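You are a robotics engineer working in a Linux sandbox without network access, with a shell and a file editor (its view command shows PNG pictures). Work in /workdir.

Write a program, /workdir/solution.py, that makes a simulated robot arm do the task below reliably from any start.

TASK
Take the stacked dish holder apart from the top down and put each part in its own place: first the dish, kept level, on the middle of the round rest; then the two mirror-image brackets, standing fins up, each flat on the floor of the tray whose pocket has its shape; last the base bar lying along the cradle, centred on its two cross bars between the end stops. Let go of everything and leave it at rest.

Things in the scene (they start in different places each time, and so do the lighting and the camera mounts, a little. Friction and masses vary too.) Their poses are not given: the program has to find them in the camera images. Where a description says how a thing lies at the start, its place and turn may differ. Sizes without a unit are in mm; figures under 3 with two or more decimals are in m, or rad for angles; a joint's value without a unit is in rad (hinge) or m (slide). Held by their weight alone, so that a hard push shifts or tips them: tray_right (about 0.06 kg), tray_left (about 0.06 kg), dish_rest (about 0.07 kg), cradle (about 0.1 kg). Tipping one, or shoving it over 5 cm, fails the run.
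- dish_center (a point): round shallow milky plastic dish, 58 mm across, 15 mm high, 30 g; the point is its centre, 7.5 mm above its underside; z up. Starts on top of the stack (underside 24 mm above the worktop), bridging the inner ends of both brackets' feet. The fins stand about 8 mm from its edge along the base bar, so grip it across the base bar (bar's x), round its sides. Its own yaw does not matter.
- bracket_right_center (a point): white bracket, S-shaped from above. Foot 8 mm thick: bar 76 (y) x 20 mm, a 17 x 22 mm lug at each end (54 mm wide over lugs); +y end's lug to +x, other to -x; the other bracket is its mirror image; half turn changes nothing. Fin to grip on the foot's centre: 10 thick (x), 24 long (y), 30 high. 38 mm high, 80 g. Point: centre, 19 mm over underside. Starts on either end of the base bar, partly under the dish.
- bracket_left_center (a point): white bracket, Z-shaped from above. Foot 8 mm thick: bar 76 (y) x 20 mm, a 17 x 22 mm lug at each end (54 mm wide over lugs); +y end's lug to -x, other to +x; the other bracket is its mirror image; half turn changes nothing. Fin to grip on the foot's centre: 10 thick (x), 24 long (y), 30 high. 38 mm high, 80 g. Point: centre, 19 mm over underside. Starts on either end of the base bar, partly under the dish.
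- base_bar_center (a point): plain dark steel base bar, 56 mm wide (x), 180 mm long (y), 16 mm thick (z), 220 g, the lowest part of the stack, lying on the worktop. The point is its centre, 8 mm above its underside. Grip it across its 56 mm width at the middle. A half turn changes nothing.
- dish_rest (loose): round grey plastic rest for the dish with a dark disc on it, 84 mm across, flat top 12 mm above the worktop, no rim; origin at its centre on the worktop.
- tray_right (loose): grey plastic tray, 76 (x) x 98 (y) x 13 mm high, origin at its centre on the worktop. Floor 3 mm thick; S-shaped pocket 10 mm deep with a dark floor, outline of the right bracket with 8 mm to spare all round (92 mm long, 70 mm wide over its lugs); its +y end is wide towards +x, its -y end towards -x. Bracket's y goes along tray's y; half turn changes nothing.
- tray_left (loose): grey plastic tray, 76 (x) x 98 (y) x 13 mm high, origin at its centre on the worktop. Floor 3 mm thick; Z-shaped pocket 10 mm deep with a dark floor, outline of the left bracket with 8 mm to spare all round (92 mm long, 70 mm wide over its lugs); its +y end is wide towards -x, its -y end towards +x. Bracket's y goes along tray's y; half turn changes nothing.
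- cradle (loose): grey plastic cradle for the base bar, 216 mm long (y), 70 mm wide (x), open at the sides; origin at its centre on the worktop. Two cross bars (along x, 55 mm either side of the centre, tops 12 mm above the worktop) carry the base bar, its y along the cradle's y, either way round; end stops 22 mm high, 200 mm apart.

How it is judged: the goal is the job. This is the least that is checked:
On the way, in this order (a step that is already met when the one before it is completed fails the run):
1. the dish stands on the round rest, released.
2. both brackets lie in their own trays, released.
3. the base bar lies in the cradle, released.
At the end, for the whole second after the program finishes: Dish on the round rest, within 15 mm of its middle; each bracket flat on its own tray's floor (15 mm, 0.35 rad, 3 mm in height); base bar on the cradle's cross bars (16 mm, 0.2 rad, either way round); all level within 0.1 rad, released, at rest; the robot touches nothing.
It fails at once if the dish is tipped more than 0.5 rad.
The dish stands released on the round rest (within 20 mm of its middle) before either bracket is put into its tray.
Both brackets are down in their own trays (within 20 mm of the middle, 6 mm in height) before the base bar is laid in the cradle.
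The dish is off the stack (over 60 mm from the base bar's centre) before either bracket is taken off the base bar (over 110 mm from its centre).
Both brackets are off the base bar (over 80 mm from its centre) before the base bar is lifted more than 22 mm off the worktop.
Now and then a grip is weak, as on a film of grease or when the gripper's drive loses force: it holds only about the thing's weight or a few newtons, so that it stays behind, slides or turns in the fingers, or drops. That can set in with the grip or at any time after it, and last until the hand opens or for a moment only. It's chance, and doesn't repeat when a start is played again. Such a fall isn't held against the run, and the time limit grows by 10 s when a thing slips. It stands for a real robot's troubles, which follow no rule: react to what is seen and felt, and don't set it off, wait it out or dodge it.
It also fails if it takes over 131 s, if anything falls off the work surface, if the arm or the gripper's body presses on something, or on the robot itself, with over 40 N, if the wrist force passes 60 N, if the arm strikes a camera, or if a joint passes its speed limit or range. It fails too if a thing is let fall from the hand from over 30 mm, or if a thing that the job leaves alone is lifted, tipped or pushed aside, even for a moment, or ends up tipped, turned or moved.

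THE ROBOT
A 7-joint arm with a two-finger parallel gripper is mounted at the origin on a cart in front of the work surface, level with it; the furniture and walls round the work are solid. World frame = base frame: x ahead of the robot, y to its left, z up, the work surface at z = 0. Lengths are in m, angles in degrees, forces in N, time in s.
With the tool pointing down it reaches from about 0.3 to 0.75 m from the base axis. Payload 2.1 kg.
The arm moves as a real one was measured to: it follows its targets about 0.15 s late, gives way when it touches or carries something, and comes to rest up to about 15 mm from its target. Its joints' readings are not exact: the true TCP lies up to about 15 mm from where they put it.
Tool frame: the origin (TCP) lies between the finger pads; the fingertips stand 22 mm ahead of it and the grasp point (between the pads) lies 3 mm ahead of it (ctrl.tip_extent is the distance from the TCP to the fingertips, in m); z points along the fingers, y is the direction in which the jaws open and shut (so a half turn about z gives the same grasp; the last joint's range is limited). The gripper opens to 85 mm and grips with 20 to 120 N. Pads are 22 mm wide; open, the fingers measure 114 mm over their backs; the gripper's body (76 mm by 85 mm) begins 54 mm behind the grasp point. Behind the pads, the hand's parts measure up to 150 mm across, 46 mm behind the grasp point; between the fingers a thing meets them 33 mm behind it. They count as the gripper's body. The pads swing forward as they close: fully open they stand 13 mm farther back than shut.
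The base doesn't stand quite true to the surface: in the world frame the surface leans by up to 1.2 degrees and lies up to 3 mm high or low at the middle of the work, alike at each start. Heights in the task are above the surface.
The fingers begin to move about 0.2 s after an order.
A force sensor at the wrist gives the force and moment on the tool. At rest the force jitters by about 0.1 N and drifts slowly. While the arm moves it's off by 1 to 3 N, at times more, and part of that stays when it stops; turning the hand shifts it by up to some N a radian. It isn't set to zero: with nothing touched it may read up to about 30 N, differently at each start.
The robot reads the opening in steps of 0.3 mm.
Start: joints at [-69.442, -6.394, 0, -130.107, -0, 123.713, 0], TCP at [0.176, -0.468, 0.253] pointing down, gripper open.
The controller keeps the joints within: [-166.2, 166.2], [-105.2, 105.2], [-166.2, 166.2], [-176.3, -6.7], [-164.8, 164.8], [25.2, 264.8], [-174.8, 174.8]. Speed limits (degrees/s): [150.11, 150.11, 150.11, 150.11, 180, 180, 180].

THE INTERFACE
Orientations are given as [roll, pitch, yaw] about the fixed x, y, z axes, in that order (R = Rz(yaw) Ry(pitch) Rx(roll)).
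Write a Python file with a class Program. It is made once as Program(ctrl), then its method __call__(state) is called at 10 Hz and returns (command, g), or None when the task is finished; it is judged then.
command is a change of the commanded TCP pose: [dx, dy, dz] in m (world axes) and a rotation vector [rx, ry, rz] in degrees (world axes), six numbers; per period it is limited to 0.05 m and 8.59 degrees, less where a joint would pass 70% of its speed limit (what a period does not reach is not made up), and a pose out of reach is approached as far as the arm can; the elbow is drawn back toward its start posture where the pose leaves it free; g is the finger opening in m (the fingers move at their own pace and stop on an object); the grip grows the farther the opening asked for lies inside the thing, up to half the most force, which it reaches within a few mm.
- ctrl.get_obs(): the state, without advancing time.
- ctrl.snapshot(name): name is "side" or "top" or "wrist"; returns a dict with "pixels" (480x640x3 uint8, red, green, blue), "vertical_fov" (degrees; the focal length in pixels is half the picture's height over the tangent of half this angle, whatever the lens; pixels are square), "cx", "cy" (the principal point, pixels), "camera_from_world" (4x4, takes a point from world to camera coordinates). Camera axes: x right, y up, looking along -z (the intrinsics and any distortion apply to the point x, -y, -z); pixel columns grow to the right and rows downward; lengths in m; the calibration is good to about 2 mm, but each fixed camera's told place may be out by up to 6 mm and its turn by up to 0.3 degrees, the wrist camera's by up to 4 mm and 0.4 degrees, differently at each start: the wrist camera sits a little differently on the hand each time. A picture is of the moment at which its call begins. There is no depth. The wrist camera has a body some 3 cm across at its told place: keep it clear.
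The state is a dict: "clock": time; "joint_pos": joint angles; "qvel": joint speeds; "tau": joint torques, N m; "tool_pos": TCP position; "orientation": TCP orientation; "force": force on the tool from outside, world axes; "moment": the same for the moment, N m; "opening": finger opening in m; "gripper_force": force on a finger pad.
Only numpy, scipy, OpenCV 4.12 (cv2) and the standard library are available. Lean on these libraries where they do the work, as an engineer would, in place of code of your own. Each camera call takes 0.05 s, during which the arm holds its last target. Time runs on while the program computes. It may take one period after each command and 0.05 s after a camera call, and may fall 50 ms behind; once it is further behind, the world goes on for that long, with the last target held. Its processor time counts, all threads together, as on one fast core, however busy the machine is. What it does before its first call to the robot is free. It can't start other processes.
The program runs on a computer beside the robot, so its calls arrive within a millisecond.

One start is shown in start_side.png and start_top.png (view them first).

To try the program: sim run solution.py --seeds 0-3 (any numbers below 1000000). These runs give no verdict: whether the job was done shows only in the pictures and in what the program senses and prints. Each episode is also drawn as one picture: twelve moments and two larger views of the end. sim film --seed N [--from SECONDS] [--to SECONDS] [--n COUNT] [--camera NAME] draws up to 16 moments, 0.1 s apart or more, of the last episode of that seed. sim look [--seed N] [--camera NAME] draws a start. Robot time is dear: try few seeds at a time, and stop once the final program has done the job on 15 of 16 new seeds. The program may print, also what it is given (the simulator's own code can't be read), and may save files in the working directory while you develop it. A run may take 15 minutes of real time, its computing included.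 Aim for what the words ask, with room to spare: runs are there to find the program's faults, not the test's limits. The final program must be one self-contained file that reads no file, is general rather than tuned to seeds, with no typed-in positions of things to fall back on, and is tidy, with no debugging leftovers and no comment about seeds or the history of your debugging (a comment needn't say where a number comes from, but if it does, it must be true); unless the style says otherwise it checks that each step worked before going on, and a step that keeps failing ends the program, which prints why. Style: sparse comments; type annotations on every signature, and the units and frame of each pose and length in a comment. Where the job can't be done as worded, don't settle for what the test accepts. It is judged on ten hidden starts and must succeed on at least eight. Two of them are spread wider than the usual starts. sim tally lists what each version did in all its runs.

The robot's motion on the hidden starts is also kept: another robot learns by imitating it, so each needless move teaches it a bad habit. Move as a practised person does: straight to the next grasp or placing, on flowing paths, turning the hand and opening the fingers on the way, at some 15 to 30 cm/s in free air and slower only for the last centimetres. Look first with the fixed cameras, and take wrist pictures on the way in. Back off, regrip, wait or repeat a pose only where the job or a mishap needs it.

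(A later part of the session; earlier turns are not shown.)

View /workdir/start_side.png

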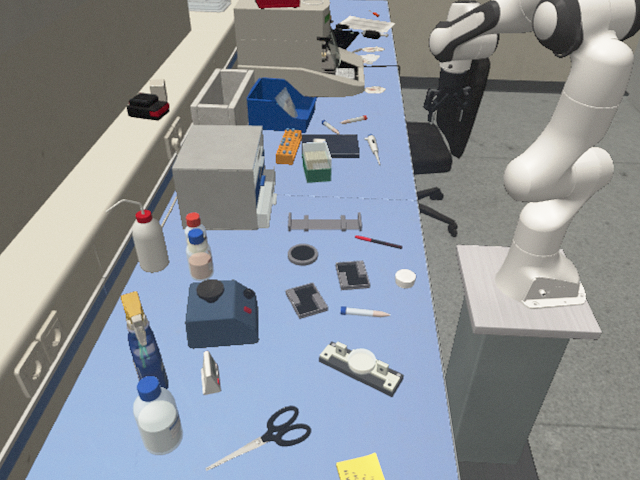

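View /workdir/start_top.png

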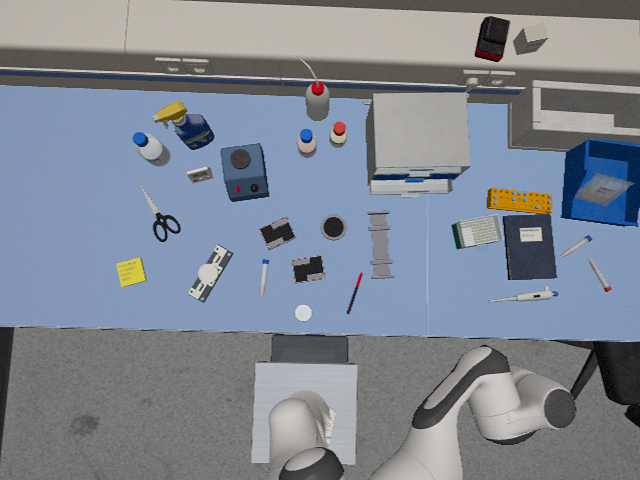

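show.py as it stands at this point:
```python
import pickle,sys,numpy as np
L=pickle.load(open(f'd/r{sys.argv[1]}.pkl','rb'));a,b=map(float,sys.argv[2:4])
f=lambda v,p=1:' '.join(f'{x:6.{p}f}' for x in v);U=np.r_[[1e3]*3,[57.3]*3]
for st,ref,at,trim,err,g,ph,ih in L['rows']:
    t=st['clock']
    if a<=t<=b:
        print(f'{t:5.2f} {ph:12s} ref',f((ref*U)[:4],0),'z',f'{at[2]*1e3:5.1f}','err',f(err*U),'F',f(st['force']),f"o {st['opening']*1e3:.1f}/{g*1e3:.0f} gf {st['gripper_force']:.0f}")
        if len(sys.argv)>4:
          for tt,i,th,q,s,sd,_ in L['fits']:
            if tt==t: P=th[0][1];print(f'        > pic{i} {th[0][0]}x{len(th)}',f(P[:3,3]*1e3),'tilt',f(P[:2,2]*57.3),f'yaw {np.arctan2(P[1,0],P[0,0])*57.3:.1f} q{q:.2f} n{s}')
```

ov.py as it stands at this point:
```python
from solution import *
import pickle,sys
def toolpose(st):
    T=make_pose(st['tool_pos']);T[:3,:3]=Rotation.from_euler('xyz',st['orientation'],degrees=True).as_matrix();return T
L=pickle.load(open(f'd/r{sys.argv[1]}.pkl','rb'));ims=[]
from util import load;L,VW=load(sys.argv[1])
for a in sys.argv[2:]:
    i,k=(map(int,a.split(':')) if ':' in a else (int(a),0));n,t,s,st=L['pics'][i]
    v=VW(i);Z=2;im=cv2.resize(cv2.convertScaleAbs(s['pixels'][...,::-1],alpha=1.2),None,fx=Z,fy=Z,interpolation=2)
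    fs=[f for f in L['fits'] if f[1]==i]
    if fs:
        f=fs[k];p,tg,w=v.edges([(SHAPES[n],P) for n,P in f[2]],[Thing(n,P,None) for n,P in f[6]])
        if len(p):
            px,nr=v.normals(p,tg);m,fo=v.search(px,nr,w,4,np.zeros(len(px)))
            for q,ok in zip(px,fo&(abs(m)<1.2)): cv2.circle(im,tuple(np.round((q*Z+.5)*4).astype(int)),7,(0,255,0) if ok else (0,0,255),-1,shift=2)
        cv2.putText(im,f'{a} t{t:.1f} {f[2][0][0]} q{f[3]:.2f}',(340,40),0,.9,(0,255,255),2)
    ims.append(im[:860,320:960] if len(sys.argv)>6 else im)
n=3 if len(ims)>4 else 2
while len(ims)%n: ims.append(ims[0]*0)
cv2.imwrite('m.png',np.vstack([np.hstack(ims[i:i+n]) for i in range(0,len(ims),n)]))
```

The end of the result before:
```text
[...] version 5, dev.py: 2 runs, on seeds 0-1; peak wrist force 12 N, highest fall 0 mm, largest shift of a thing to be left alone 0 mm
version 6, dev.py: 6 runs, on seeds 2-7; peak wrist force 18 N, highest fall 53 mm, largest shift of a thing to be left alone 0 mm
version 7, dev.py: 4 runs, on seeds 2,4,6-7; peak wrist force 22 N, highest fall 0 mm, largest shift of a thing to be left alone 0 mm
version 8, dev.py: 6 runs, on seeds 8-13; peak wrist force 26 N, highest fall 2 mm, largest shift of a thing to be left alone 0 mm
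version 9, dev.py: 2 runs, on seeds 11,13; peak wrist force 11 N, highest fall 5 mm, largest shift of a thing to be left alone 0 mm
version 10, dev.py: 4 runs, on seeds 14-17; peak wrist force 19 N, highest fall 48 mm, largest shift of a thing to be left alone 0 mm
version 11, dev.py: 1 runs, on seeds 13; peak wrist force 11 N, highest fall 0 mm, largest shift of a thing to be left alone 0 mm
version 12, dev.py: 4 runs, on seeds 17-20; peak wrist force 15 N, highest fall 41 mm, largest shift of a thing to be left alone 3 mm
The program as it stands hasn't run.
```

```bash
cd /workdir && sed -n 275,385p p2.py; cat log.txt
```

```bash
cd /workdir && ls pics | tail; python3 show.py 19 8 22 f | cut -c1-150 | tail -80
```

```text
        self.leave = 0.0  # world height of the TCP at which the fingers are clear of the last part
        self.mount_error = np.zeros(3)  # of the wrist camera, tool frame
        self.stack_site = np.zeros(3)  # world position of the bar at the start
        self.aligned = False
        self.clearance: Clearance | None = None
        self.arm: Arm | None = None
        self.steps = self.run()

    def __call__(self, state: dict[str, Any]) -> Command | None:
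        if self.arm is None:
            self.arm = Arm(state)
        else:
            self.arm.sense(state)
        try:
            return next(self.steps, None)
        except Failure as failure:
            print(f"Stopped: {failure}.")
            return None

    def run(self) -> Steps:
        self.mount_error = self.look().pad_offset()
        self.survey()
        dish, bar, rest = (self.things[name] for name in ("dish", "bar", "rest"))
        brackets = sorted((self.things["right bracket"], self.things["left bracket"]),
                          key=lambda bracket: np.linalg.norm(bracket.position - rest.position))
        tries: Counter[Thing] = Counter()
        lost = None
        while True:
            try:
                if lost:
                    yield from self.find_again(lost)
                    lost = None
                for part in (dish, *brackets, bar):
                    if part not in self.placed:
                        yield from self.pick(part)
                        yield from self.place(part)
                yield from self.withdraw()
                print("All four parts are in their places.")
                return
            except Mishap as mishap:
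                lost = mishap.part
                self.placed.discard(lost)
                tries[lost] += 1
                if tries[lost] == MAX_TRIES:
                    raise Failure(f"{mishap}; that was try {MAX_TRIES}") from mishap
                print(f"Trying again: {mishap}.")

    # ------------------------------------------------------------ looking

    def survey(self) -> None:
        """Find the stack and the holders with the top camera."""
        plan = PlanView(Picture(self.ctrl.snapshot("top")), *BENCH, 0.014)
        for name in ("stack", "rest", "right tray", "left tray", "cradle"):
            (score, pose), = plan.match(self.templates[name], lightness=name != "cradle")
            if score < 0.6 or any(np.linalg.norm(t.position - pose[:3, 3]) < 0.03 for t in self.things.values()):
                raise Failure(f"the top camera does not show the {name}")
            for member, offset in (STACK if name == "stack" else {name: (0, 0, 0)}).items():
                cov = spread((10, 10, 7), (1.3, 1.3, 5) if name == "stack" else (0.15, 0.15, 5))
                self.things[member] = Thing(member, pose @ make_pose(offset), cov)
        self.stack_site = self.things["bar"].position
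        self.clearance = Clearance(plan, self.things.values())

    def look(self) -> WristView:
        self.arm.clock += SNAPSHOT_TIME
        twist = (self.arm.servo.jacobian @ self.arm.joint_speeds)[[0, 1, 2, 4, 5, 3]]
        return WristView(self.ctrl.snapshot("wrist"), self.arm.tool, self.arm.opening, self.mount_error, twist)

    def is_near(self, thing: Thing) -> bool:
        return np.linalg.norm(thing.position[:2] - self.arm.at[:2]) < 0.16

    def in_sight(self, thing: Thing) -> bool:
        """Whether the thing was seen from about here; the bar in the hand hides the cradle early."""
        return self.moved_since(thing) < (0.22 if thing.name == "cradle" else 0.12)

    def others(self, *things: Thing) -> list[Thing]:
        return [thing for thing in self.things.values() if thing not in things]

    def moved_since(self, thing: Thing) -> float:
        """The hand's travel since the thing was last seen, its turn included."""
        if thing.seen_from is None:
            return np.inf
        change = np.linalg.inv(thing.seen_from) @ self.arm.tool
        return float(np.linalg.norm(change[:3, 3]) + 0.1 * abs(yaw_of(change)))

    def track(self, view: WristView, thing: Thing, riders: Iterable[Thing] = (), cov: Array | None = None) -> bool:
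        """Update a thing that lies still, and take along the `riders` that lie with it."""
        if cov is None:  # the error of the joint readings drifts as the arm moves
            travel = min(self.moved_since(thing), 0.25)
            cov = thing.cov + spread([0.5 + 30 * travel] * 3, [0.02] * 2 + [0.3 + 4 * travel])
        fit = view.fit([thing], self.others(thing), cov)
        if fit.quality and not fit.good:
            fit = view.fit([thing], self.others(thing), cov + SHIFTED)
        if fit.good:
            thing.cov, thing.seen_from = fit.cov, view.tool
            for moved in {thing, *riders}:
                moved.pose = fit.move @ moved.pose
        return fit.good

    def track_part(self, view: WristView, part: Thing) -> None:
        """Update a part to be picked; while it is stacked, the bar gives its height and lean."""
        bar = self.things["bar"]
        stack = [self.things[name] for name in STACK if self.on_bar(self.things[name])]
        if part is bar or part not in stack:
            self.track(view, part)
            return
        if bar.seen_from is None:
            fit = view.fit(stack, self.others(*stack), SHIFTED + spread((0, 0, 8), (0, 0, 0)))
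            if fit.quality < 0.45 or fit.hits < 80:
                return
            for member in stack:
                member.pose = fit.move @ member.pose
seed 17: ran (36.03 s, 0.93 s of it while the program computed)
  peaks (forces smoothed over 0.04 s; joint_speed as a share of its limit): {'wrist_N': 11.94, 'joint_speed': 0.63}
  printed:
    INJECT {np.str_('dish'): 5, np.str_('right bracket'): 5}
    5.0 drop dish
    Trying again: the dish slipped out of the fingers.
    12.2 lie dish: [0.1 0.4 0.1] yaw 0.0 tilt 0.4 q 1.00/49
    17.2 lie left bracket: [-0.9  2.4 -0.2] yaw 0.5 tilt 2.1 q 0.86/63
    19.4 drop right bracket
    Trying again: the right bracket slipped out of the fingers.
    25.9 lie right bracket: [  2.3 -16.3  11.9] yaw 2.4 tilt 2.5 q 1.00/40
    28.0 lie right bracket: [ 1.6 -4.8  1.2] yaw 0.4 tilt 1.8 q 0.97/70
    34.2 lie bar: [-0.  -2.3 -1.3] yaw -0.4 tilt 0.5 q 0.97/95
    All four parts are in their places.
    KEY 2137606271
seed 18: ran (36.24 s, 0.99 s of it while the program computed)
  peaks (forces smoothed over 0.04 s; joint_speed as a share of its limit): {'wrist_N': 11.06, 'joint_speed': 0.45}
  printed:
    INJECT {np.str_('left bracket'): 5, np.str_('bar'): 17}
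    6.8 lie dish: [ 1.3 -1.2  0.8] yaw -0.0 tilt 0.9 q 1.00/49
    Trying again: the right bracket is not seen where it was put.
    14.2 lie right bracket: [-0.3  0.4  0.7] yaw 0.1 tilt 3.0 q 1.00/77
    17.0 drop left bracket
    Trying again: the left bracket slipped out of the fingers.
    24.0 lie left bracket: [ 0.5  0.3 -0.7] yaw -1.0 tilt 3.1 q 0.91/74
    28.0 drop bar
    Trying again: the bar slipped out of the fingers.
    34.5 lie bar: [ 0.2 -1.2  1. ] yaw 0.3 tilt 1.0 q 0.94/93
    All four parts are in their places.
    KEY 353781326
seed 19: ran (15.09 s, 0.89 s of it while the program computed)
  peaks (forces smoothed over 0.04 s; joint_speed as a share of its limit): {'wrist_N': 10.39, 'joint_speed': 0.47}
  printed:
    INJECT {np.str_('bar'): 1, np.str_('left bracket'): 14}
    6.8 lie dish: [2.2 0.6 1.3] yaw 0.0 tilt 1.3 q 1.00/49
    10.7 drop left bracket
    Trying again: the left bracket slipped out of the fingers.
    Stopped: the left bracket is lost, or lies in a way it cannot be gripped.
    KEY 2490138251
seed 20: ran (15.28 s, 0.83 s of it while the program computed)
  peaks (forces smoothed over 0.04 s; joint_speed as a share of its limit): {'wrist_N': 14.96, 'joint_speed': 0.56}
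  printed:
    INJECT {np.str_('dish'): 2, np.str_('left bracket'): 0}
    3.7 drop dish
    Trying again: the dish slipped out of the fingers.
    9.3 lie dish: [ 0.6 -4.1 16.4] yaw -0.0 tilt 0.5 q 0.77/30
    11.0 lie dish: [ 0.2 -2.1 14.5] yaw -0.0 tilt 0.9 q 0.63/22
    Stopped: the dish cannot be set down on the rest.
    KEY 1823332482
seed 17 drawn, picture: /workdir/pics/film_53_17.png
seed 18 drawn, picture: /workdir/pics/film_53_18.png
seed 19 drawn, picture: /workdir/pics/film_53_19.png
seed 20 drawn, picture: /workdir/pics/film_53_20.png
4 run
```

```text
film_53_17.png
film_53_18.png
film_53_19.png
film_53_20.png
look_1.png
look_2.png
look_3.png
part_0_13.png
part_1_17.png
part_2_13.png
 9.42 place/carry  ref    403   -285     93    -12 z  62.4 err   -1.5    0.3   -0.6    0.2   -0.1    0.1 F   -1.9   -4.7    3.0 o 8.8/2 gf 59
 9.52 place/carry  ref    409   -278    103    -14 z  68.8 err   -2.1   -0.2    0.6   -0.0   -0.1    0.1 F   -2.2   -4.9    3.3 o 8.8/2 gf 59
 9.62 place/carry  ref    426   -261    110    -20 z  80.4 err   -2.4   -0.9    1.5   -0.1   -0.1    0.1 F   -2.1   -5.8    3.6 o 8.8/2 gf 59
        > pic20 left bracketx1  402.8 -286.8   40.2 tilt    0.4   -0.1 yaw -100.5 q1.00 n42
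 9.77 place/carry  ref    440   -246    110    -25 z  97.3 err    0.3   -0.3    3.1   -0.6   -0.1    0.2 F   -2.9   -5.6    5.7 o 8.8/2 gf 59
 9.87 place/carry  ref    456   -229    110    -31 z 104.3 err    2.8    1.4    2.2   -0.3   -0.2    0.2 F   -4.5   -5.8    5.9 o 8.8/2 gf 59
 9.97 place/carry  ref    472   -211    110    -37 z 109.6 err   -0.2   -1.1    0.5    0.2   -0.2    0.3 F   -2.4   -4.8    4.0 o 8.8/2 gf 59
10.07 place/carry  ref    488   -194    110    -43 z 112.0 err   -1.0   -2.6   -1.9    0.1   -0.2    0.3 F   -2.9   -4.9    4.2 o 8.8/2 gf 59
10.17 place/carry  ref    504   -177    110    -48 z 111.9 err   -0.2   -1.9   -1.8    0.0   -0.2    0.3 F   -3.8   -5.9    5.2 o 8.8/2 gf 59
10.27 place/carry  ref    520   -160    110    -54 z 110.5 err    0.8   -0.4   -0.4    0.1   -0.2    0.2 F   -4.5   -5.9    3.5 o 8.8/2 gf 59
10.37 place/carry  ref    536   -143    110    -60 z 109.1 err    1.1    0.6    1.0    0.1   -0.2    0.1 F   -2.8   -5.8    5.0 o 8.8/2 gf 59
10.47 place/carry  ref    552   -126    110    -66 z 108.6 err    0.5    0.5    1.5    0.1   -0.2    0.1 F   -2.7   -5.7    4.8 o 8.8/2 gf 59
10.57 place/carry  ref    568   -109    110    -72 z 108.9 err   -0.2   -0.0    1.2    0.1   -0.2    0.1 F   -2.7   -4.4    5.2 o 8.8/2 gf 59
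10.67 place/carry  ref    596    -84    110    -80 z 109.4 err   -0.4   -0.4    0.7    0.1   -0.2    0.0 F   -3.8   -5.1    5.2 o 8.8/2 gf 59
        > pic21 left bracketx1  539.6 -138.6   69.1 tilt    0.5   -0.2 yaw -151.3 q1.00 n42
        > pic21 left trayx1  648.4  -33.1   -2.0 tilt    0.6   -0.0 yaw 172.3 q1.00 n83
10.82 place/carry  ref    620    -60    102    -88 z 109.4 err    1.5    1.5    0.7   -0.8   -0.2   -0.1 F   -2.7   -3.0    4.1 o 8.8/2 gf 59
        > pic22 left bracketx1  561.5 -114.9   69.2 tilt    0.6   -0.1 yaw -159.2 q1.00 n42
        > pic22 left trayx1  646.7  -34.2   -0.9 tilt    0.6   -0.0 yaw 172.8 q1.00 n98
10.97 place/carry  ref    636    -44     86    -94 z 109.4 err    6.4    6.9    0.7   -1.5   -0.1   -0.1 F   -3.1   -6.9    5.2 o 12.5/2 gf 0
        > pic23 left bracketx1  585.0  -94.5   69.1 tilt    0.7   -0.1 yaw -167.2 q0.91 n42
        > pic23 left trayx1  646.7  -34.7   -0.5 tilt    0.6   -0.0 yaw 172.8 q1.00 n98
11.12 place/carry  ref    647    -34     70    -97 z 106.2 err    5.1    6.5   -2.9   -1.5    0.1   -0.0 F   -2.8   -5.2    6.7 o 12.9/2 gf 0
        > pic24 left bracketx1  611.6  -70.6   65.9 tilt    0.6    0.1 yaw -175.4 q0.02 n1
        > pic24 left bracketx1  611.4  -62.2   56.9 tilt    1.1   -6.0 yaw -175.5 q0.03 n2
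        > pic24 left bracketx1  612.1  -73.5   64.7 tilt   -0.8   16.9 yaw -175.6 q0.04 n2
        > pic24 left bracketx1  611.2  -61.4   63.4 tilt    1.9  -17.4 yaw -175.5 q0.03 n2
        > pic24 left bracketx1  612.4  -80.1   66.7 tilt   -1.8   29.6 yaw -175.5 q0.05 n2
        > pic24 left bracketx1  610.5  -44.0   62.9 tilt    2.9  -26.0 yaw -175.3 q0.05 n4
        > pic24 left trayx1  649.1  -31.7    0.4 tilt    0.6   -0.0 yaw 172.8 q1.00 n82
11.27 place/carry  ref    648    -32     57    -97 z  91.6 err   -0.5   -1.0   -2.8   -0.1    0.1    0.2 F   -0.8   -4.2    7.8 o 7.1/2 gf 0
        > pic25 left bracketx1  633.2  -46.3   51.3 tilt    0.4    0.1 yaw 177.6 q0.07 n3
        > pic25 left bracketx1  634.7  -46.6   51.6 tilt    0.3   -0.6 yaw 177.3 q0.07 n3
        > pic25 left bracketx1  634.5  -49.9   51.1 tilt    1.0   12.9 yaw 177.3 q0.07 n3
        > pic25 left bracketx1  634.7  -41.4   53.0 tilt   -0.4  -13.6 yaw 177.5 q0.05 n2
        > pic25 left bracketx1  634.5  -51.1   50.5 tilt    1.6   25.2 yaw 177.2 q0.10 n4
        > pic25 left bracketx1  634.5  -34.4   55.9 tilt   -1.1  -25.8 yaw 177.6 q0.11 n5
        > pic25 left trayx1  648.6  -31.7    1.0 tilt    0.6   -0.0 yaw 172.8 q1.00 n69
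11.42 find_again/brake ref    649    -31     57    -98 z  70.9 err   -1.7   -4.5    1.7    0.4    0.2   -0.3 F   -0.7   -4.6    5.1 o 2.0/34 gf 0
11.52 find_again/brake ref    649    -31     57    -98 z  59.7 err   -2.3   -3.2    3.8    0.4    0.3   -0.5 F   -2.0   -4.3    4.6 o 2.0/34 gf 0
11.62 find_again/glide ref    649    -31     63    -98 z  54.3 err   -1.4    0.1    2.8    0.3    0.4   -0.5 F   -2.0   -5.5    4.3 o 2.0/34 gf 0
11.72 find_again/glide ref    649    -31     75    -98 z  55.7 err   -1.6    1.8    1.4    0.3    0.4   -0.3 F   -2.6   -5.2    5.1 o 15.3/34 gf 0
11.82 find_again/glide ref    649    -31     92    -98 z  59.4 err   -2.5    1.9   -0.8    0.2    0.4   -0.1 F   -1.5   -5.5    4.4 o 30.2/34 gf 0
11.92 find_again/glide ref    645    -35    106    -98 z  67.0 err   -2.4    1.7   -0.9    0.3    0.3   -0.2 F   -2.2   -5.1    4.2 o 33.9/34 gf 0
12.02 find_again/glide ref    638    -43    115    -98 z  79.6 err   -2.3    1.4   -0.2    0.3    0.3   -0.2 F   -2.4   -5.5    3.3 o 33.9/34 gf 0
12.12 find_again/glide ref    635    -46    120    -98 z  94.3 err   -1.8    0.6    1.2    0.3    0.2   -0.1 F   -1.5   -4.3    5.6 o 33.9/34 gf 0
12.22 find_again/glide ref    635    -46    121    -98 z 106.4 err   -2.1   -0.7    1.7    0.4    0.1    0.1 F   -1.8   -5.4    5.7 o 33.9/34 gf 0
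12.32 find_again   ref    635    -46    121    -98 z 114.8 err   -2.6   -1.8    1.6    0.4    0.0    0.1 F   -2.5   -5.5    5.7 o 33.9/34 gf 0
12.42 find_again   ref    635    -46    121    -98 z 119.1 err   -2.0   -1.3    1.4    0.3    0.0    0.2 F   -2.5   -5.0    5.5 o 33.9/34 gf 0
12.52 find_again/glide ref    635    -46    134    -98 z 120.3 err   -1.3   -0.5    0.6    0.3   -0.0    0.2 F   -1.9   -5.4    5.0 o 33.9/34 gf 0
        > pic26 left bracketx1  619.2  -44.2   46.1 tilt   -2.6  -18.6 yaw 172.9 q0.26 n21
        > pic26 left bracketx1  619.1  -44.2   46.0 tilt   -2.5  -18.9 yaw 172.7 q0.29 n22
        > pic26 left bracketx1  696.3 -119.4    6.0 tilt    0.0    0.0 yaw 45.0 q0.00 n0
        > pic26 left bracketx1  696.3 -119.4    6.0 tilt    0.0    0.0 yaw 45.0 q0.00 n0
        > pic26 left bracketx1  591.3 -119.4    6.0 tilt    0.0    0.0 yaw 157.5 q0.00 n0
        > pic26 left bracketx1  591.3 -119.4    6.0 tilt    0.0    0.0 yaw 157.5 q0.00 n0
        > pic26 left bracketx1  672.3 -131.4    6.0 tilt    0.0    0.0 yaw 157.5 q0.00 n0
        > pic26 left bracketx1  672.3 -131.4    6.0 tilt    0.0    0.0 yaw 157.5 q0.00 n0
        > pic26 left bracketx1  573.3 -107.4    6.0 tilt    0.0    0.0 yaw 82.5 q0.00 n0
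        > pic26 left bracketx1  573.3 -107.4    6.0 tilt    0.0    0.0 yaw 82.5 q0.00 n0
12.67 find_again/glide ref    635    -46    149    -98 z 120.7 err   -1.4   -0.5    0.2    0.3   -0.0    0.2 F   -1.8   -5.4    4.6 o 33.9/34 gf 0
12.77 find_again/glide ref    635    -46    166    -98 z 124.7 err   -0.4   -0.6    3.0    0.3   -0.0   -0.0 F   -2.3   -5.4    3.4 o 33.9/34 gf 0
12.87 find_again/glide ref    635    -46    183    -98 z 137.6 err    0.1   -0.8    0.7    0.2   -0.0   -0.1 F   -1.3   -6.5    4.1 o 33.9/34 gf 0
12.97 find_again/glide ref    635    -46    199    -98 z 155.2 err    0.2   -0.7   -1.5    0.1   -0.0   -0.1 F   -1.7   -5.2    5.1 o 33.9/34 gf 0
13.07 find_again/glide ref    635    -46    211    -98 z 172.8 err    0.6   -0.8   -2.1    0.0    0.0   -0.1 F   -1.6   -4.8    5.8 o 33.9/34 gf 0
13.17 find_again/glide ref    635    -46    218    -98 z 188.4 err    1.0   -1.0   -1.0    0.0   -0.0   -0.1 F   -0.8   -4.4    5.0 o 33.9/34 gf 0
13.27 find_again/glide ref    635    -46    221    -98 z 201.3 err    1.0   -0.9    0.8    0.0   -0.1   -0.1 F   -3.0   -5.4    5.4 o 33.9/34 gf 0
13.37 find_again   ref    635    -46    221    -98 z 210.9 err    0.7   -0.7    1.7    0.1   -0.1   -0.1 F   -2.0   -4.9    5.5 o 33.9/34 gf 0
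13.47 find_again   ref    635    -46    221    -98 z 217.2 err    0.3   -0.5    1.7    0.1   -0.1   -0.1 F   -1.9   -5.2    5.8 o 33.9/34 gf 0
13.57              ref    635    -46    221    -98 z 220.0 err   -0.1   -0.4    1.0    0.1   -0.1   -0.0 F   -2.2   -5.6    5.3 o 33.9/34 gf 0
        > pic27 left bracketx1  617.5  -50.2   51.8 tilt    1.6  -16.9 yaw 174.0 q0.25 n25
        > pic27 left bracketx1  617.3  -50.2   51.6 tilt    2.1  -17.3 yaw 173.8 q0.25 n25
        > pic27 left bracketx1  497.8  104.1    6.7 tilt    0.1   -1.7 yaw 118.8 q0.16 n15
        > pic27 left bracketx1  498.0  104.5    7.0 tilt   -0.3   -2.5 yaw 118.1 q0.15 n14
        > pic27 left bracketx1  501.3   89.0    0.6 tilt   -1.7  -16.9 yaw 87.5 q0.19 n19
        > pic27 left bracketx1  502.6   84.1    0.3 tilt    0.6  -33.7 yaw 85.2 q0.30 n24
        > pic27 left bracketx1  493.4  101.9    8.5 tilt   -0.9   -6.3 yaw 145.1 q0.14 n14
        > pic27 left bracketx1  493.6  102.3   10.0 tilt   -0.8   -9.4 yaw 145.8 q0.15 n15
        > pic27 left bracketx1  504.6   81.7   10.7 tilt  -12.6  -24.3 yaw 60.4 q0.34 n29
        > pic27 left bracketx1  505.5   81.9   12.5 tilt  -14.7  -25.0 yaw 57.3 q0.31 n25
```

View /workdir/pics/film_53_19.png

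```bash
cd /workdir && python3 ov.py 19 24 25 26 27
```

View /workdir/m.png

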